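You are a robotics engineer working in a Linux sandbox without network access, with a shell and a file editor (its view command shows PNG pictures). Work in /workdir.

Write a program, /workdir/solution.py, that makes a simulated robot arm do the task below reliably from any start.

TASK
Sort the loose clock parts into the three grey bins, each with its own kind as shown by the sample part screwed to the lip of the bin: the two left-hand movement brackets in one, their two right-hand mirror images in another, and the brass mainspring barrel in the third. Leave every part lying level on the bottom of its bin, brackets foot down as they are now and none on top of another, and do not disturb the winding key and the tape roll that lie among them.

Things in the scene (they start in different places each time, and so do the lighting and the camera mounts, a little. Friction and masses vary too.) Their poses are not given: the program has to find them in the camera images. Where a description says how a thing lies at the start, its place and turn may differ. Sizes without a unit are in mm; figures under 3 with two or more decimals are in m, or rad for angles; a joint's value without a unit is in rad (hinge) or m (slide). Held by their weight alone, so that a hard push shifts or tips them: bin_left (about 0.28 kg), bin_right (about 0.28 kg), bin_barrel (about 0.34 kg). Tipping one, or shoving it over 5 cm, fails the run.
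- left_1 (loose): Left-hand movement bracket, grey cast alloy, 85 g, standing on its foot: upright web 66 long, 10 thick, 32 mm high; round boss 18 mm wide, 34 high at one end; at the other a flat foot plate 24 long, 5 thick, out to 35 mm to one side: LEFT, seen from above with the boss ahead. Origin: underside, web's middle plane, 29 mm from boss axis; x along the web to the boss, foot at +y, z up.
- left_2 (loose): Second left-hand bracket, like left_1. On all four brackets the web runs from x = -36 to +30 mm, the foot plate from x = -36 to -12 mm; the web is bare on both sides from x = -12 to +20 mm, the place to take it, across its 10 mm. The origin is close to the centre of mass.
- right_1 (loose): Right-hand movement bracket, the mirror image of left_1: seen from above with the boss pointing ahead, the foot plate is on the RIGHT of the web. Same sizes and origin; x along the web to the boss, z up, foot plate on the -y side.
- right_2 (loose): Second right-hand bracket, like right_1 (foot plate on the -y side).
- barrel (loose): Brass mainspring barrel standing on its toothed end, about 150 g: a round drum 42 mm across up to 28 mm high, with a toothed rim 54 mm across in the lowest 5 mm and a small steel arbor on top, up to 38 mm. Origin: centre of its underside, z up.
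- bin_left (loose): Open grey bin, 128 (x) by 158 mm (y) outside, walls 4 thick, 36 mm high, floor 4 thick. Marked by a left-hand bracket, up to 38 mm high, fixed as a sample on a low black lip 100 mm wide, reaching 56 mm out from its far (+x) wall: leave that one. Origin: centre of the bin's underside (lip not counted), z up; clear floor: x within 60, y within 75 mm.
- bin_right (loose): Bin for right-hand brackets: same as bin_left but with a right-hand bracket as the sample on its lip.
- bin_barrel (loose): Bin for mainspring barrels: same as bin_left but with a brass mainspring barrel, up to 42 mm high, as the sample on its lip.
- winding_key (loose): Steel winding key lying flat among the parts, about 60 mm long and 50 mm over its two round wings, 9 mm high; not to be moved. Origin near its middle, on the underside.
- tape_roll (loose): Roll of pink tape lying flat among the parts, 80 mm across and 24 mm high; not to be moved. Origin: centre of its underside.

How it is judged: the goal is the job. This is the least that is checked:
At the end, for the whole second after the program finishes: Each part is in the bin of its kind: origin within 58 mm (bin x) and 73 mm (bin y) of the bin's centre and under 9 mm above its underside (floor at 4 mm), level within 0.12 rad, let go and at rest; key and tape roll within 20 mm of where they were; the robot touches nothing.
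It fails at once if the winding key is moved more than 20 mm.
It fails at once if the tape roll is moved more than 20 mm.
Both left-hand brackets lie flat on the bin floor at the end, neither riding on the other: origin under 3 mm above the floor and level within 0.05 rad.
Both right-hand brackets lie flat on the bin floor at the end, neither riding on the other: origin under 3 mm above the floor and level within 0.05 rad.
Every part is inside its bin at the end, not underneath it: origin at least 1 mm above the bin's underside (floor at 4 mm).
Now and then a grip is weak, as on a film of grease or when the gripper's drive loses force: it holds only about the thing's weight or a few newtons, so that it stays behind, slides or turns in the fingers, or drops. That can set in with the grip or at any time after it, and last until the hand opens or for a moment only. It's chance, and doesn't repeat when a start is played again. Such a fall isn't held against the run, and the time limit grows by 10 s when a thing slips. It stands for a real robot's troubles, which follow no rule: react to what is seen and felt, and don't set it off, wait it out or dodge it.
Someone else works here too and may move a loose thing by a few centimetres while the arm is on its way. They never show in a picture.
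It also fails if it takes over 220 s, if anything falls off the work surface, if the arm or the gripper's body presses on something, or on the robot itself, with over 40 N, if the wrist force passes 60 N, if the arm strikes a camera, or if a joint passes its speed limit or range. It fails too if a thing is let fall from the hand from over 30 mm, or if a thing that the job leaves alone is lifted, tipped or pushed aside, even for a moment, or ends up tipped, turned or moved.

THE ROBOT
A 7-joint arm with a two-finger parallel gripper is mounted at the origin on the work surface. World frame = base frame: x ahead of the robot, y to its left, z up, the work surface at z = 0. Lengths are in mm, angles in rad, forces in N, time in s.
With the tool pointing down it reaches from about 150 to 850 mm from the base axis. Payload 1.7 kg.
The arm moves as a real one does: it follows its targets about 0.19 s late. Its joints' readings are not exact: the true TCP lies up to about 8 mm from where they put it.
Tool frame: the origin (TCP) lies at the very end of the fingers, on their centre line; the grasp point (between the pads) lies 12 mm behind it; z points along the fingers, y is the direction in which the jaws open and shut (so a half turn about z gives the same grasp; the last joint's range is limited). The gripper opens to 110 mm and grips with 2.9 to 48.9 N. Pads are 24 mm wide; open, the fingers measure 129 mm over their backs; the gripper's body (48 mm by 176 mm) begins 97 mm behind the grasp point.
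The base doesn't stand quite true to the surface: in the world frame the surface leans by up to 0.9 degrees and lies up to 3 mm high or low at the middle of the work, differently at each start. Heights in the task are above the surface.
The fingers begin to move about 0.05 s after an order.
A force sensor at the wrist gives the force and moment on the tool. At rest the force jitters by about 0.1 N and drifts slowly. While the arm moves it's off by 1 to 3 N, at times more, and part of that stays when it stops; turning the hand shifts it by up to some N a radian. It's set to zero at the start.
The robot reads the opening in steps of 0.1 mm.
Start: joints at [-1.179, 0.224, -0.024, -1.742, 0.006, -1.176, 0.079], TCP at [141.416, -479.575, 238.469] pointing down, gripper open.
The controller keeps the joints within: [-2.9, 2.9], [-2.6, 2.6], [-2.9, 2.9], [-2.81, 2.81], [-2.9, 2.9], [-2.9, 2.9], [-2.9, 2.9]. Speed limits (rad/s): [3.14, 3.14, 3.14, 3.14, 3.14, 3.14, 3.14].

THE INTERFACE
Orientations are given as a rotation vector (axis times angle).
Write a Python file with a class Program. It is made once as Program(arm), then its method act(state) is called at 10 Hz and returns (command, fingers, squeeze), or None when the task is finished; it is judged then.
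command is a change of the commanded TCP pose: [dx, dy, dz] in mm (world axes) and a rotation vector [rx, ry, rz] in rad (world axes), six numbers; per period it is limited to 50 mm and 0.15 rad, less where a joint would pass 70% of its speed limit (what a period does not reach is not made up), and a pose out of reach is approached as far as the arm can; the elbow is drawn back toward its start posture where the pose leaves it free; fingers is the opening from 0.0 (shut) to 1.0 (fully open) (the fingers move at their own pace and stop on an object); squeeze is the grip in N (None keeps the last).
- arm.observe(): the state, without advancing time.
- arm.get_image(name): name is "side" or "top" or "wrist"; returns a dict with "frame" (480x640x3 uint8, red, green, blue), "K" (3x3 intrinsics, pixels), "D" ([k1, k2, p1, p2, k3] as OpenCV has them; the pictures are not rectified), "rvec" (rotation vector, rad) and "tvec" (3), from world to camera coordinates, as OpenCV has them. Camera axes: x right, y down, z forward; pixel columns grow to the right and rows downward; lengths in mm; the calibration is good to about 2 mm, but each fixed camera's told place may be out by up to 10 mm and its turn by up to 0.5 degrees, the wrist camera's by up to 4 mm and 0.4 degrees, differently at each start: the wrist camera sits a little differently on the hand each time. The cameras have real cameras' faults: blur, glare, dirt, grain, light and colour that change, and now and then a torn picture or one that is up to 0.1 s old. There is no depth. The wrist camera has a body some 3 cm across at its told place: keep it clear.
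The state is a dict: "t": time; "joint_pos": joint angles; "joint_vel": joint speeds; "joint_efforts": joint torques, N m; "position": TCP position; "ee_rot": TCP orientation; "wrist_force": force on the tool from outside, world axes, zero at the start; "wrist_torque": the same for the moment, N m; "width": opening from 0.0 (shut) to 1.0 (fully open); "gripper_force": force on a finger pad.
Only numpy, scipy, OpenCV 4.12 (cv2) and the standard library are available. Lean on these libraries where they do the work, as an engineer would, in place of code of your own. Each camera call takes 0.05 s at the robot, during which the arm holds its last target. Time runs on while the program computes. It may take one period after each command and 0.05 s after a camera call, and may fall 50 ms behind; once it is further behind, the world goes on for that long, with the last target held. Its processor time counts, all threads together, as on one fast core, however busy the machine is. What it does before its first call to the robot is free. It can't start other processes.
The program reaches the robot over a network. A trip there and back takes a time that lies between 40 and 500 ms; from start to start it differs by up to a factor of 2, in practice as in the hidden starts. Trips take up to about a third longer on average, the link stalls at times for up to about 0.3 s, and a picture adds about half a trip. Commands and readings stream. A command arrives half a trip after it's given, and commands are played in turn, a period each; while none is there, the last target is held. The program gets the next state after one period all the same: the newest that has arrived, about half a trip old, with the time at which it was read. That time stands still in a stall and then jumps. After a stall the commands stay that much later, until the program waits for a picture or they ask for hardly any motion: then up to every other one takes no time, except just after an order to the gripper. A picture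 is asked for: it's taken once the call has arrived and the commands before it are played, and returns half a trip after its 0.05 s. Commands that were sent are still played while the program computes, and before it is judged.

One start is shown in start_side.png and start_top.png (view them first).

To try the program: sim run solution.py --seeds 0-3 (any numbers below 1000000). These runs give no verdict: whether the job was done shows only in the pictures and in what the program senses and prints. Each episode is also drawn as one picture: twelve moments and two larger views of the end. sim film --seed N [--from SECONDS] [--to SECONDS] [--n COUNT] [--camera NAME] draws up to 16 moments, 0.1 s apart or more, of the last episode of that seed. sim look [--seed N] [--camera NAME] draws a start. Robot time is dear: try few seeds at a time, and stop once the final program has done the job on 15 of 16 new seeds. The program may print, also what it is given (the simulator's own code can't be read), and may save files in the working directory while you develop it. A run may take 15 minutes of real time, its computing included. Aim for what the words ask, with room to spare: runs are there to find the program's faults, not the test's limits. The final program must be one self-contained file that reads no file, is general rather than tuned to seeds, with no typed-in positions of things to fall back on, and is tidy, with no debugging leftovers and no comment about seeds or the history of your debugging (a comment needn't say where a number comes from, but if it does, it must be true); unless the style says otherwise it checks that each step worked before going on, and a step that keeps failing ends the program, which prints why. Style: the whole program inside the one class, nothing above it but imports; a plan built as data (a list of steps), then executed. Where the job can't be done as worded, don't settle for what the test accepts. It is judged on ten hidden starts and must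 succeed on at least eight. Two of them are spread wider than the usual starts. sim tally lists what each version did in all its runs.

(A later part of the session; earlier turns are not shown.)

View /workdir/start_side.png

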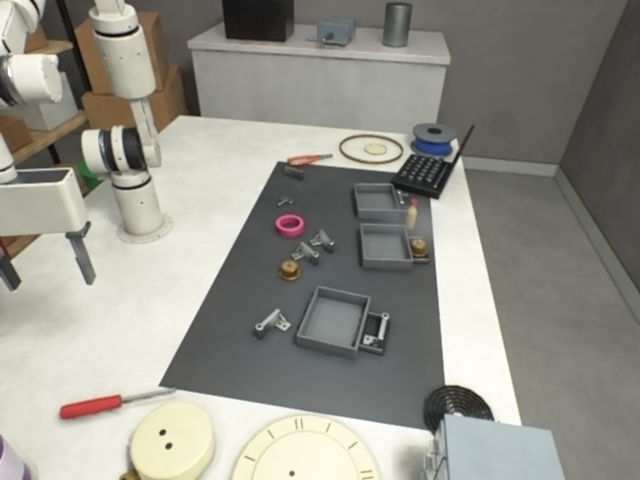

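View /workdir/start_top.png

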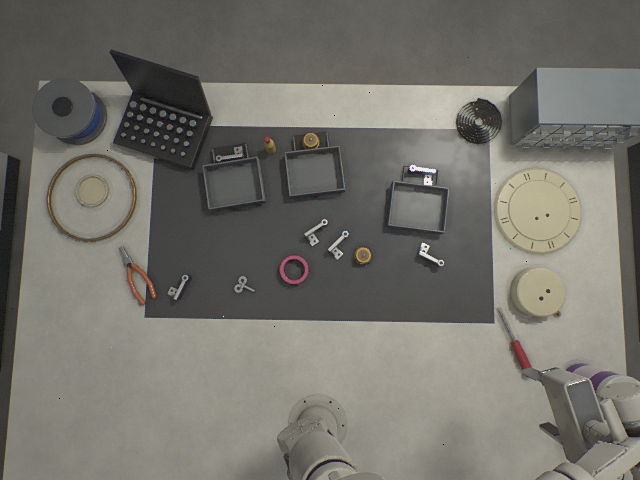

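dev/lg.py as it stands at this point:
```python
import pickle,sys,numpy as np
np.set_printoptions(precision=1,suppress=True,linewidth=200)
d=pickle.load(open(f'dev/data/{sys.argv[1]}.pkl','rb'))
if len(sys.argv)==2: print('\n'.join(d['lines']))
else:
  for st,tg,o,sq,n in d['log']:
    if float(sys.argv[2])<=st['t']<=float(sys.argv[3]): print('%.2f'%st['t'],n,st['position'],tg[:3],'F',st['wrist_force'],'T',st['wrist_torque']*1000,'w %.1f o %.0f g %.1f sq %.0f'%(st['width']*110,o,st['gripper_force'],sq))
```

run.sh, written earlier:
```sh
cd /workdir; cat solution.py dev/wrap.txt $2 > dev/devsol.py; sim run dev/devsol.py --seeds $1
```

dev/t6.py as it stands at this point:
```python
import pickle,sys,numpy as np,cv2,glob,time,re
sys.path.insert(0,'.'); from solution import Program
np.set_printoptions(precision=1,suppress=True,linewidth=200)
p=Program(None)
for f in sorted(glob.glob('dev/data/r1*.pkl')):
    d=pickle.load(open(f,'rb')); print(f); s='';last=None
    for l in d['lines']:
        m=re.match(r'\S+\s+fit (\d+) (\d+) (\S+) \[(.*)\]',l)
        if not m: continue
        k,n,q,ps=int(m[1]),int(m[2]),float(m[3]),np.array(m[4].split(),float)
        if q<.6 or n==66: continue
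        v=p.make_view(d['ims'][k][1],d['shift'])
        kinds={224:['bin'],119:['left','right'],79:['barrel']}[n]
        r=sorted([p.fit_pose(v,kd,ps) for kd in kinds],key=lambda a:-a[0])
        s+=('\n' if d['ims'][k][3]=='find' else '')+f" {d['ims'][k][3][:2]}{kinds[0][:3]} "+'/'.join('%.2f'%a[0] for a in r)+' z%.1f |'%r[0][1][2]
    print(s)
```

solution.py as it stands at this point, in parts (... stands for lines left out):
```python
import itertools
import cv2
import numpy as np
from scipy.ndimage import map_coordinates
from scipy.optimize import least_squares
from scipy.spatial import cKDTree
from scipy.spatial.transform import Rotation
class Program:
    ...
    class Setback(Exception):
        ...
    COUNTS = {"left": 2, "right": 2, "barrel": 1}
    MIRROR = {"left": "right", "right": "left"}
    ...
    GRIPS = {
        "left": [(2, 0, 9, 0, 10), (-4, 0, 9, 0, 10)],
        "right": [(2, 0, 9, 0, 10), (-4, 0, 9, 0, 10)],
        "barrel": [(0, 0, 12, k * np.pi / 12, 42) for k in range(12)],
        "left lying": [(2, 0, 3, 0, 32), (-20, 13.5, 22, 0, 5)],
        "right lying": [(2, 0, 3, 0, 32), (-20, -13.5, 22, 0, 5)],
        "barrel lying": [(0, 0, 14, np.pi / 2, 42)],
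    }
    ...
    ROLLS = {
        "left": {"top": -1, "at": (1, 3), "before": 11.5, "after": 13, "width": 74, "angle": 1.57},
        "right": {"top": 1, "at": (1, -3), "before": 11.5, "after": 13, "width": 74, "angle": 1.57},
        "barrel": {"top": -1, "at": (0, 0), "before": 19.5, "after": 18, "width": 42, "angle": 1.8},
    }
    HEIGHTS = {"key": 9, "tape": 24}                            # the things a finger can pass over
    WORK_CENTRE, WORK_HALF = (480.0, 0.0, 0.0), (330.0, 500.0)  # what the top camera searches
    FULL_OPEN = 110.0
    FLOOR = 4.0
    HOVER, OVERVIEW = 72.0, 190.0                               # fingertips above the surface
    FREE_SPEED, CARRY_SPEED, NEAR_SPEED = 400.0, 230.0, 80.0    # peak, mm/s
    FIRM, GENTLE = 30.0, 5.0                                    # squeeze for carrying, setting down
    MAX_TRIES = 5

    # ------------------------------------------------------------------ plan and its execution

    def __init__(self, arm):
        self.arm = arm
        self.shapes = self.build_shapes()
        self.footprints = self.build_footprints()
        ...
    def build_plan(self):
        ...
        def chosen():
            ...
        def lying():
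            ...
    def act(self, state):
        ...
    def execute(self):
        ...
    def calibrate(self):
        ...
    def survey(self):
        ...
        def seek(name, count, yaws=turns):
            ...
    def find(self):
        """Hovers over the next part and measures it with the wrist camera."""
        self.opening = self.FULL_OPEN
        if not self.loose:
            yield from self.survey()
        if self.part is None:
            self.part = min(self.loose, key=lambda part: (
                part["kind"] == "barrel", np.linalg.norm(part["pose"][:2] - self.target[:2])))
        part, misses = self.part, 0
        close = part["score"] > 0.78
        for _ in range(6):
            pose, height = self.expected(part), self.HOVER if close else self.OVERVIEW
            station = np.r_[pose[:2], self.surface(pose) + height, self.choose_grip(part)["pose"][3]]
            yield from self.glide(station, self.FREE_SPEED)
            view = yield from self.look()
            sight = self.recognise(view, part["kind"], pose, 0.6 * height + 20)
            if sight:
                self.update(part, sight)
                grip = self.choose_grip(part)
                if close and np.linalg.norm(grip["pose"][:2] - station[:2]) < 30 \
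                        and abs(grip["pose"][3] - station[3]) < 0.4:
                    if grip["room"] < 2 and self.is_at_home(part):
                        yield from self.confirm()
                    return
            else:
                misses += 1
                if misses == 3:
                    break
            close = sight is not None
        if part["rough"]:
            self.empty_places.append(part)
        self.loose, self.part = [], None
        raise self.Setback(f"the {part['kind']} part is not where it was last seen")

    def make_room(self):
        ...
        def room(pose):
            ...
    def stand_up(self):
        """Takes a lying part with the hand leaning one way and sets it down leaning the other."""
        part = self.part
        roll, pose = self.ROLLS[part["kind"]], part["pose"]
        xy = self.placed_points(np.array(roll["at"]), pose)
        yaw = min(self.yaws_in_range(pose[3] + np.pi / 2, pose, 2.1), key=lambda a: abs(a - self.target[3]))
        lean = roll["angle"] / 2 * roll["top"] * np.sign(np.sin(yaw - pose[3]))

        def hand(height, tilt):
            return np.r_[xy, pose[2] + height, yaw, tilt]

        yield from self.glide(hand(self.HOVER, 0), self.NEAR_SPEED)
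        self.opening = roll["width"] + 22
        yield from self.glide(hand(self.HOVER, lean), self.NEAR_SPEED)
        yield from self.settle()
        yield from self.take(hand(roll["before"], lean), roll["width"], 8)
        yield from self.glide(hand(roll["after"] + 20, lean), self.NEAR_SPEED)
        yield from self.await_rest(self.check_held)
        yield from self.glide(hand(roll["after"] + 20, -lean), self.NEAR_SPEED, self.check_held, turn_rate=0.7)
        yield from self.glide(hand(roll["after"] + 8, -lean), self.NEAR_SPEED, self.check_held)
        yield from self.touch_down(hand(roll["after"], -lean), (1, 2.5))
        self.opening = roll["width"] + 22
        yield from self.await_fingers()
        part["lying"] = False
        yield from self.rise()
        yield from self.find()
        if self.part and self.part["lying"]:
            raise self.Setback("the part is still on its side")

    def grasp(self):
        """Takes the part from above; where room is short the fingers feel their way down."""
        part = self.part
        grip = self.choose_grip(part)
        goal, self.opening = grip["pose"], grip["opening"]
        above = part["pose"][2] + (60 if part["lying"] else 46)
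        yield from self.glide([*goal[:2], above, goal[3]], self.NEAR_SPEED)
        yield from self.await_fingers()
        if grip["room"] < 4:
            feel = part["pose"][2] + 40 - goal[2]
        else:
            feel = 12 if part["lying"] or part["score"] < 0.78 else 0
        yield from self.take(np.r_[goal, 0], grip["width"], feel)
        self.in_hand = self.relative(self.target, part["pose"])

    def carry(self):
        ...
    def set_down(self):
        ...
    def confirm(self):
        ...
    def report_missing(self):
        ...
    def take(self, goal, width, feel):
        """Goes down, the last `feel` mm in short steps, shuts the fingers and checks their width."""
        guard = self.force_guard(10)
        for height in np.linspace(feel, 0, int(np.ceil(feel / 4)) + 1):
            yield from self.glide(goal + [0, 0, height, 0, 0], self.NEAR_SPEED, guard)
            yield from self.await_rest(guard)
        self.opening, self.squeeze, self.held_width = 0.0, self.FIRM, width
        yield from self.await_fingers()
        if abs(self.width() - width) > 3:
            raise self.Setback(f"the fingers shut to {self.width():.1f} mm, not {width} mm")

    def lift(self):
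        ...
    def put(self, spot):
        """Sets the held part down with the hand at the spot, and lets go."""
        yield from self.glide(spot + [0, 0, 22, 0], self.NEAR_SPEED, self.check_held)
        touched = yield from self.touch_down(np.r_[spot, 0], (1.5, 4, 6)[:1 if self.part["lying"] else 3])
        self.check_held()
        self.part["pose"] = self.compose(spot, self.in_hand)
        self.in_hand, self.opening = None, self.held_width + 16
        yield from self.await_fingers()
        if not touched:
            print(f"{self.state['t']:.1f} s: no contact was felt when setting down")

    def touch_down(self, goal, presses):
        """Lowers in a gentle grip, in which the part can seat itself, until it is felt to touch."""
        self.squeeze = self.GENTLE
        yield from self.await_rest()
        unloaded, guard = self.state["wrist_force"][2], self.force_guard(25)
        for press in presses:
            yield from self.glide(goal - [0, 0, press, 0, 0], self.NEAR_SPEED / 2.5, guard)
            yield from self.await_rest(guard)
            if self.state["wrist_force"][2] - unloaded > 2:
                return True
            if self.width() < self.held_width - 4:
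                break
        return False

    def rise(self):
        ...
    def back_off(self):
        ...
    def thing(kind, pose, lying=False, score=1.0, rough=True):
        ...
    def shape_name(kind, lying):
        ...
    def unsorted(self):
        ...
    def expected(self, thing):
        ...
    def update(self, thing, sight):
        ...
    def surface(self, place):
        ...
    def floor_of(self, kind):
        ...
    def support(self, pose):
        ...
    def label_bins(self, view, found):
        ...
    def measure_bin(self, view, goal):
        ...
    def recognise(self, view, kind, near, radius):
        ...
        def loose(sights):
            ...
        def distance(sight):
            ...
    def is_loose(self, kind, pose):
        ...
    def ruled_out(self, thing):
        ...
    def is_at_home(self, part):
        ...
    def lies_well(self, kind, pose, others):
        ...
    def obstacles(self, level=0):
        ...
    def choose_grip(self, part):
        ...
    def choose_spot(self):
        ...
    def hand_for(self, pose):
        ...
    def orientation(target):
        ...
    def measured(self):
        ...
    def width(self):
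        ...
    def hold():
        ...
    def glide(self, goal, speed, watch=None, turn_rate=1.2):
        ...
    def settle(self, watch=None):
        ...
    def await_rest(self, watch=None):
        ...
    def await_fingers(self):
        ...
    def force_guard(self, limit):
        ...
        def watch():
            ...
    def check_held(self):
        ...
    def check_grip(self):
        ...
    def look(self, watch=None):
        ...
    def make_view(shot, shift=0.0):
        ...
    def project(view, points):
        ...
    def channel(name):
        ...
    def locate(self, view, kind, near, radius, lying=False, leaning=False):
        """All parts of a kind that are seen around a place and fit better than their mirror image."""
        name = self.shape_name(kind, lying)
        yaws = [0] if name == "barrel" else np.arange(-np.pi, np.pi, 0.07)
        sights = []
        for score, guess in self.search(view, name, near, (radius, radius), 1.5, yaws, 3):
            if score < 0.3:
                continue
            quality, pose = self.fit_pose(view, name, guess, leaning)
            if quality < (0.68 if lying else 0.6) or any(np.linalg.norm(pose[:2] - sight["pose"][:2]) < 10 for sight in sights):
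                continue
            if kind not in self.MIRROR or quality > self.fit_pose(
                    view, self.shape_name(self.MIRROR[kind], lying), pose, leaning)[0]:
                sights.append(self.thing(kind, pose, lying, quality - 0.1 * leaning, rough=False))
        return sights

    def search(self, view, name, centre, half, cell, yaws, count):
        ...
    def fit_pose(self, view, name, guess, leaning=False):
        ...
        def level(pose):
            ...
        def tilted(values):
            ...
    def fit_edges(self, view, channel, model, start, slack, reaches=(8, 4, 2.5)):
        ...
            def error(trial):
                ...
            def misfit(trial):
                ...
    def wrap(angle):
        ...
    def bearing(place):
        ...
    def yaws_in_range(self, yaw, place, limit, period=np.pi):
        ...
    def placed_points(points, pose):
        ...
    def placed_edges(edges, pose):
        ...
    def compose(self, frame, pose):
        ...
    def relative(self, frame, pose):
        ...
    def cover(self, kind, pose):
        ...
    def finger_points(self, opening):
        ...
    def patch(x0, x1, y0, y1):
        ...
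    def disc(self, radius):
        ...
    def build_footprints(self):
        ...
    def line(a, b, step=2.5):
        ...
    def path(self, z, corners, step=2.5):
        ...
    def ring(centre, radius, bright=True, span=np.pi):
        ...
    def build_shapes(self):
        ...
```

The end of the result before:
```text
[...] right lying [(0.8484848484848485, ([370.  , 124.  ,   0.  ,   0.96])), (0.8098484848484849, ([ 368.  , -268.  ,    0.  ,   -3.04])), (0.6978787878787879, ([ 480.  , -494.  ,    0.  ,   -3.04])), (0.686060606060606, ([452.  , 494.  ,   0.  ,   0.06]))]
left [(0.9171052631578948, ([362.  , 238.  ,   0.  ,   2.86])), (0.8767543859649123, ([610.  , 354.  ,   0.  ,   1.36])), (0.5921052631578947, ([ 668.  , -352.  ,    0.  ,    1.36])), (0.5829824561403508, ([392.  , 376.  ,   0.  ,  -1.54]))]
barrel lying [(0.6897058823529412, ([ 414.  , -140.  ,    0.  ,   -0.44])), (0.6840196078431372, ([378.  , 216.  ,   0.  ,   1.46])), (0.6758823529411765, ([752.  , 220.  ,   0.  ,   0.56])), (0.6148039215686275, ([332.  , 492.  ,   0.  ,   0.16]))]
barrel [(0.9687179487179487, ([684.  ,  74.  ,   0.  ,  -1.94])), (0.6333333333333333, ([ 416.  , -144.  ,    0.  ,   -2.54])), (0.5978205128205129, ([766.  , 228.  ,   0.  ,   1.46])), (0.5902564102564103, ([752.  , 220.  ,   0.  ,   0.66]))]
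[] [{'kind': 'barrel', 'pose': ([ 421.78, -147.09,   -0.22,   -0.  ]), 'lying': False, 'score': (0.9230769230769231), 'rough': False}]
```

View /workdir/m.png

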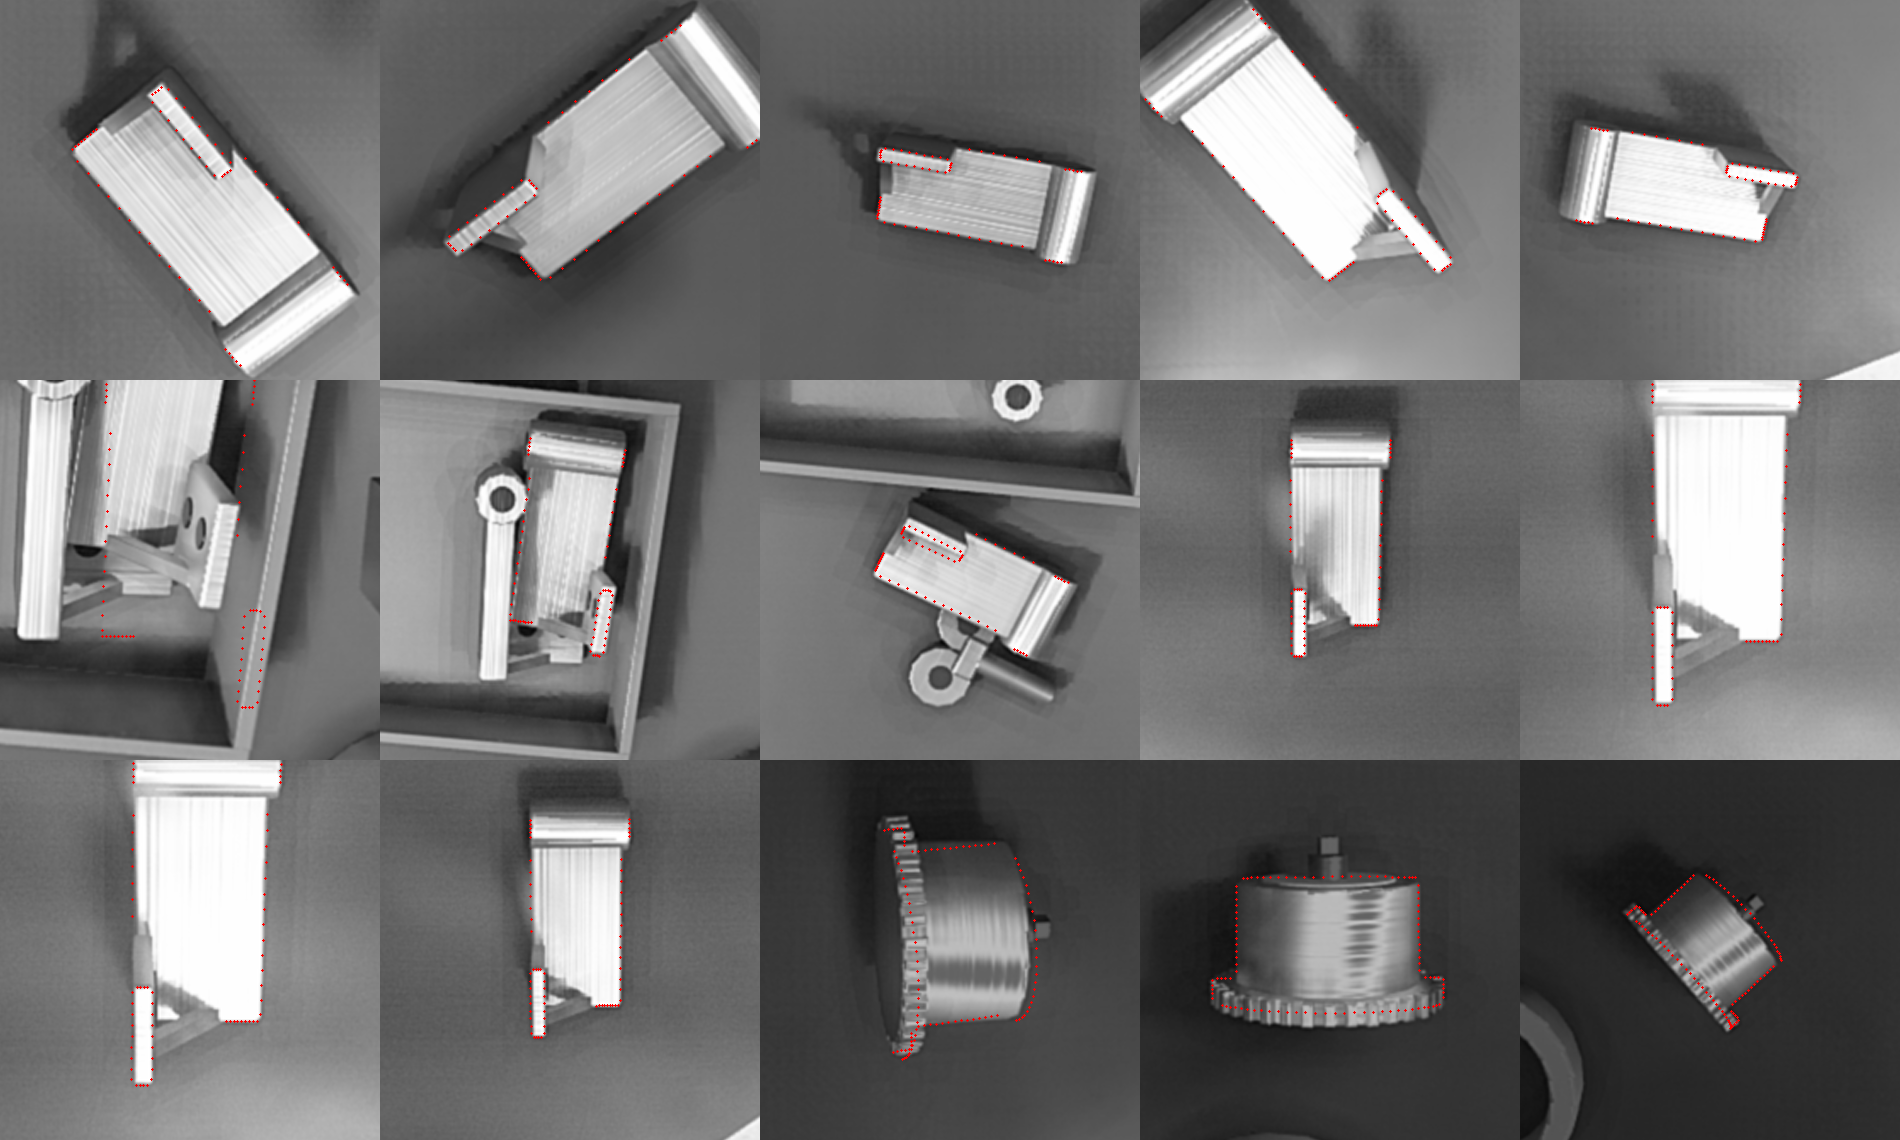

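```bash
cd /workdir; python3 - <<'E'
exec(open('/workdir/dev/ed.py').read())
between('''        guard = self.force_guard(10)
''','''        self.opening, self.squeeze, self.held_width''','''        free, guard = self.state["wrist_force"][2], self.force_guard(10)
        for height in np.linspace(feel, 0, int(np.ceil(feel / 4)) + 1):
            last_steps = feel > 0 and height <= 4
            yield from self.glide(goal + [0, 0, height, 0, 0], self.NEAR_SPEED, None if last_steps else guard)
            yield from self.await_rest(None if last_steps else guard)
            if last_steps and self.state["wrist_force"][2] - free > 4:
                # The fingertips have met the surface a little early: take the part from just above it.
                yield from self.glide(np.r_[goal[:2], self.state["position"][2] + 1.5, goal[3:]], self.NEAR_SPEED)
                yield from self.await_rest()
                break
''')
rep('''        close = part["score"] > 0.78
''','''        close = part["score"] > (self.SURE if part["rough"] else 0)
''')
rep('''self.choose_grip(part)["pose"][3]]
''','''self.choose_grip(part)["pose"][3]]
            if not close:
                station[3] = self.bearing(pose) + (0, 0.7, -0.7)[misses]
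''')
s=s.replace("> 0.78","> self.SURE").replace("< 0.78","< self.SURE")
rep("    MAX_TRIES = 5\n","    SURE = 0.78                                                 # a match score that leaves no doubt\n    MAX_TRIES = 5\n")
rep("(0.68 if lying else 0.6)","(0.7 if leaning else 0.64)")
rep('''        yield from self.glide(hand(self.HOVER, 0), self.NEAR_SPEED)
        self.opening = roll["width"] + 22
''','''        self.opening = roll["width"] + 22
''')
rep('''        yield from self.take(hand(roll["before"], lean), roll["width"], 8)''','''        yield from self.take(hand(roll["before"], lean), roll["width"], 4)''')
rep('''feel = 12 if part''','''feel = 8 if part''')
rep('''        if not touched:
            print(f"{self.state['t']:.1f} s: no contact was felt when setting down")
''','')
rep("touched = yield from self.touch_down","yield from self.touch_down")
rep('''            if self.state["wrist_force"][2] - unloaded > 2:
                return True
            if self.width() < self.held_width - 4:
                break
        return False
''','''            if self.state["wrist_force"][2] - unloaded > 2 or self.width() < self.held_width - 4:
                return
''')
save()
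E
cat > dev/t8.py <<'E'
import pickle,sys,numpy as np,cv2,glob,time,re
sys.path.insert(0,'.'); from solution import Program
np.set_printoptions(precision=2,suppress=True,linewidth=200)
class A:
    def get_image(s,n): return s.im
a=A(); p=Program(a); Q={}
for f in sorted(glob.glob('dev/data/r1*.pkl')):
    d=pickle.load(open(f,'rb')); p.camera_shift=d['shift']; views={}
    for l in d['lines']:
        m=re.match(r'\S+\s+fit (\d+) (\d+) (\S+) \[(.*)\]',l)
        if not m: continue
        k,n,q,ps=int(m[1]),int(m[2]),float(m[3]),np.array(m[4].split(),float)
        if n==66: continue
        a.im=d['ims'][k][1]; p.state=d['ims'][k][2]; p.target=p.measured(); g=p.look()
        try:
            while 1: next(g)
        except StopIteration as e: v=e.value
        kinds={224:['bin'],119:['left','right'],79:['barrel']}[n]
        r=sorted([p.fit_pose(v,kd,ps)[0] for kd in kinds])[::-1]
        Q.setdefault((kinds[0],q>.6),[]).append(r[0])
        if n==119 and q>.6: Q.setdefault('gap',[]).append(r[0]-r[1])
for k,v in Q.items(): print(k,len(v),np.percentile(v,[0,5,50,95,100]))
E
python3 dev/t8.py; (cat dev/tip.txt; echo "Program.KINDS=('right','barrel')") > dev/tip1.txt; bash dev/run.sh 3 dev/tip1.txt
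```

```text
('left', True) 57 [0.8  0.83 0.87 0.89 0.9 ]
gap 57 [0.04 0.11 0.21 0.26 0.27]
('bin', True) 52 [0.81 0.85 0.95 1.   1.  ]
('left', False) 41 [0.31 0.38 0.44 0.57 0.59]
('barrel', True) 8 [0.9  0.91 0.95 0.98 0.99]
('barrel', False) 2 [0.33 0.34 0.43 0.52 0.53]
seed 3: ran (164.05 s, 3.4 s of it while the program computed)
  peaks (forces smoothed over 0.04 s; joint_speed as a share of its limit): {'wrist_N': 10.22, 'joint_speed': 0.42}; upsets: ['left_1 was moved 25 mm at 12.1 s']
  printed:
    tag r826c0b
    24.1 moved? left True [-10.28  21.43  -0.62   0.01]
    46.3 s: find_and_tip failed: the grip is only 17 N
    56.8 s: carry failed: the grip is only 16 N
    119.9 TIPPED barrel [ 413.6  -224.73   -8.44   -0.5 ] 1.0730815390512718
    162.4 s: all parts are in their bins
    {'left': [[-0.9, -42.0, -1.4, -0.0], [-0.5, 28.5, -1.0, -0.0]], 'right': [[-0.9, -29.8, -2.1, -0.0], [-0.0, 40.9, -1.2, -0.0]], 'barrel': [[-0.3, -0.1, -0.5, 0.0]]}
seed 3 drawn, picture: /workdir/pics/film_12_3.png
1 run
```

```bash
cd /workdir; python3 dev/lg.py r826c0b 44.8 58 | cut -c1-200 | awk '{print $1,$2,$3,$4,$5,$6,"|",$(NF-7),$(NF-6),$(NF-5),$(NF-4),$(NF-3),$(NF-2),$NF}' | awk 'NR<22 || NR%4==0 || NR>100'; python3 dev/lg.py r826c0b | grep STEP | cut -c1-60 | tail -22
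sed -i 's/if d\[.ims.\]\[k\]\[3\]!=.confirm. or q<.72/if d["ims"][k][3]!="confirm" or q<.72/; s/r\*.pkl/r1*.pkl/; /^print(np.nanmedian(np.array(RB)/d' dev/t5.py; python3 dev/t5.py | awk '{a=$(NF-2); if (a>0.3||a<-0.3||$(NF-1)>.4||$NF<.9) print}'
```

```text
44.84 find_and_tip [487. 109.2 4.4] [487.1 | w 36.0 o 36 g 0.0 5
44.95 find_and_tip [487.1 109.2 3. ] | w 36.0 o 36 g 0.0 5
45.05 find_and_tip [487. 109.2 2.6] [487.1 | w 36.0 o 36 g 0.0 5
45.12 find_and_tip [486.9 109.1 2.4] [487.1 | w 36.0 o 36 g 0.0 5
45.24 find_and_tip [486.6 109.1 2.2] [487.1 | w 36.0 o 36 g 0.0 5
45.33 find_and_tip [486.3 109. 2. ] | w 36.0 o 36 g 0.0 5
45.44 find_and_tip [486.5 109. 2. ] | w 36.0 o 0 g 0.0 30
45.55 find_and_tip [486.8 109.2 2.1] [487.1 | w 36.0 o 0 g 0.0 30
45.65 find_and_tip [486.9 109.2 2.1] [487.1 | w 36.0 o 0 g 0.0 30
45.75 find_and_tip [487.1 109.2 2.2] [487.1 | w 36.0 o 0 g 0.0 30
45.83 find_and_tip [487.1 109.2 2.2] [487.1 | w 36.0 o 0 g 0.0 30
45.94 find_and_tip [487.2 109.3 2.2] [487.1 | w 32.5 o 0 g 0.0 30
46.04 find_and_tip [487.2 109.3 2.2] [487.1 | w 18.6 o 0 g 0.0 30
46.15 find_and_tip [487.3 109.2 2.2] [487.1 | w 9.8 o 0 g 30.0 30
46.25 find_and_tip [487.3 109.2 2.2] [487.1 | w 9.8 o 0 g 30.0 30
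46.34 find_and_tip [487.3 109.2 2.2] [487.1 | w 9.9 o 0 g 16.9 30
46.45 find_and_tip [487.3 109.3 2.2] [487.1 | w 9.9 o 0 g 16.6 30
46.55 find_and_tip [487.3 109.3 2.3] [487.1 | w 9.9 o 0 g 16.6 30
46.65 find_and_tip [487.3 109.3 2.3] [487.1 | w 9.9 o 0 g 16.6 30
46.74 find_and_tip [487.2 109.3 2.3] [487.1 | w 9.9 o 0 g 16.6 5
46.85 find_and_tip [486.4 109.1 2.4] [487.1 | w 9.9 o 0 g 16.6 5
47.14 find_and_tip [486.9 109.2 15.4] [487.1 | w 9.9 o 0 g 16.6 5
47.54 find_and_tip [487. 109.2 23.9] [487.1 | w 9.9 o 0 g 5.0 5
47.94 find_and_tip [487.1 109.2 24.2] [487.1 | w 9.9 o 0 g 5.0 5
48.34 find_and_tip [487.7 109.4 22.9] [487.1 | w 9.9 o 0 g 5.0 5
48.75 find_and_tip [487.3 109.3 11.7] [487.1 | w 9.9 o 0 g 5.0 5
49.15 find_and_tip [487.1 109.2 2.4] [487.1 | w 9.9 o 0 g 5.0 5
49.55 find_and_tip [487.5 109.2 1.9] [487.1 | w 9.9 o 0 g 5.0 5
49.95 find_and_tip [487.6 109.2 1.9] [487.1 | w 9.9 o 0 g 5.0 5
50.35 find_and_tip [487.5 109.2 1.9] [487.1 | w 9.9 o 26 g 5.0 5
50.75 find_and_tip [487.3 109.2 1.4] [487.1 | w 14.4 o 26 g 0.0 5
51.14 find_and_tip [486.8 109.1 0.5] [487.1 | w 26.0 o 26 g 0.0 5
51.53 find_and_tip [486.7 109.1 0.8] [487.1 | w 26.0 o 26 g 0.0 5
51.94 find_and_tip [487.2 109.4 30. ] | w 26.0 o 110 g 0.0 5
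52.34 find_and_tip [487.4 109.4 62.1] [485.3 | w 29.5 o 110 g 0.0 5
53.52 grasp [485.4 108.3 65.2] [486.3 | w 110.0 o 36 g 0.0 5
53.92 grasp [485.4 108.3 64.7] [487.2 | w 90.0 o 36 g 0.0 5
54.32 grasp [486.7 108. 44.8] [487.2 | w 36.8 o 36 g 0.0 5
54.71 grasp [487.4 108.8 39.4] [487.2 | w 36.0 o 36 g 0.0 5
55.11 grasp [487.5 108.9 31.6] [487.2 | w 36.0 o 36 g 0.0 5
55.50 grasp [487. 108.8 7.7] [487.2 | w 36.0 o 36 g 0.0 5
55.62 grasp [487. 108.8 4. ] | w 36.0 o 36 g 0.0 5
55.72 grasp [487.2 108.9 2.8] [487.2 | w 36.0 o 36 g 0.0 5
55.82 grasp [487.4 108.9 2.5] [487.2 | w 36.0 o 36 g 0.0 5
55.92 grasp [487.4 109. 2.4] [487.2 | w 36.0 o 0 g 0.0 30
56.01 grasp [487.4 109. 2.2] [487.2 | w 36.0 o 0 g 0.0 30
56.11 grasp [487.4 109. 2.2] [487.2 | w 36.0 o 0 g 0.0 30
56.21 grasp [487.3 109. 2.1] [487.2 | w 36.0 o 0 g 0.0 30
56.30 grasp [487.3 109. 2.1] [487.2 | w 36.0 o 0 g 0.0 30
56.41 grasp [487.3 109. 2. ] | w 32.5 o 0 g 0.0 30
56.52 grasp [487.2 109. 2. ] | w 17.3 o 0 g 0.0 30
56.61 grasp [487.3 109. 2. ] | w 9.8 o 0 g 30.0 30
56.72 carry [487.3 109. 2. ] | w 9.8 o 0 g 30.0 30
56.82 carry [487.3 109. 2. ] | w 9.9 o 0 g 16.5 30
56.92 carry [487.3 109. 2.1] [487.2 | w 9.9 o 0 g 16.2 30
57.02 carry [487.3 108.9 2.1] [487.2 | w 9.9 o 0 g 16.2 30
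57.11 carry [487.3 109. 2. ] | w 9.9 o 0 g 16.2 30
57.19 carry [487.2 108.9 2. ] | w 9.9 o 0 g 16.2 5
57.30 carry [487. 108.8 2.1] [487.2 | w 9.9 o 0 g 16.2 5
57.42 carry [485.8 108.4 4. ] | w 9.9 o 0 g 16.2 5
57.52 carry [485.9 108.5 8.9] [487.2 | w 9.9 o 0 g 16.2 5
57.62 carry [486.8 108.9 15.6] [487.2 | w 9.9 o 0 g 4.8 5
57.71 carry [487.4 109.1 20.4] [487.2 | w 9.9 o 0 g 5.0 5
57.82 carry [487.4 109.1 23. ] | w 9.9 o 0 g 5.0 5
57.92 carry [487.2 109.1 23.6] [487.2 | w 9.9 o 0 g 5.0 5
58.00 carry [487.1 109. 23.7] [487.2 | w 9.9 o 0 g 5.0 5
36.2 STEP confirm left w=25.8 [ 544.52 -307.67    3.52    0.
38.8 STEP find_and_tip None w=110.0 [ 544.31 -336.69   74.02
51.8 STEP find_and_tip right w=26.0 [487.07 109.54  64.96   
53.2 STEP grasp right w=110.0 [485.35 108.53  64.95   0.53  
56.7 STEP carry right w=9.8 [487.25 109.21   1.81   0.53   0
62.3 STEP find_and_tip right w=26.0 [487.25 109.21  64.97   
63.6 STEP grasp right w=110.0 [485.52 108.2   64.95   0.53  
67.2 STEP carry right w=9.8 [487.86 109.21   2.79   0.53   0
70.9 STEP set_down right w=9.8 [688.12  39.98  66.39  -0.15 
76.4 STEP confirm right w=25.8 [690.29  36.5    7.06  -0.14 
79.0 STEP find_and_tip None w=110.0 [683.52  -3.94  77.56  -
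82.8 STEP grasp right w=110.0 [388.26 175.06  64.04   1.66  
87.2 STEP carry right w=9.8 [393.1  178.59   2.26   1.64   0
92.3 STEP set_down right w=9.8 [680.15 -32.58  67.53  -0.14 
97.7 STEP confirm right w=25.3 [680.2  -32.68   7.78  -0.14 
100.3 STEP find_and_tip None w=110.0 [683.34  -3.83  78.28  
127.2 STEP make_room barrel w=110.0 [ 412.23 -226.13   63.52
127.2 STEP stand_up barrel w=110.0 [ 412.23 -226.13   63.52 
145.5 STEP grasp barrel w=110.0 [ 414.27 -227.77   63.54   -
148.8 STEP carry barrel w=41.3 [ 416.14 -224.4     3.83   -2
154.6 STEP set_down barrel w=41.3 [547.56 258.09  66.73   0.
159.9 STEP confirm barrel w=57.7 [549.57 254.57   9.47  -0. 
(30, 114)
[-23.09  12.     5.  ] 1.20 0.92 0.10
[-21.91  10.37   5.  ] 0.95 0.51 1.00
[-20.     9.75   5.  ] -0.40 0.33 1.00
[-18.09  10.37   5.  ] -1.20 0.82 1.00
[-16.91  12.     5.  ] -1.20 0.21 0.87
[-16.91  14.     5.  ] -1.20 0.03 0.93
[-18.09  15.63   5.  ] -1.20 0.08 1.00
[-21.91  15.63   5.  ] 1.20 0.15 1.00
[-23.09  14.     5.  ] -0.05 0.10 0.07
[-23.09  26.     5.  ] 1.20 0.00 0.20
[-21.91  24.37   5.  ] 0.90 0.31 1.00
[-20.    23.75   5.  ] -0.47 0.26 1.00
[-18.09  24.37   5.  ] -1.20 0.08 1.00
[-16.91  26.     5.  ] -1.20 0.05 0.97
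[-16.91  28.     5.  ] -1.20 0.04 1.00
[-18.09  29.63   5.  ] -1.20 0.09 1.00
[-21.91  29.63   5.  ] 1.15 0.19 1.00
[-23.09  28.     5.  ] 1.20 0.00 0.03
```

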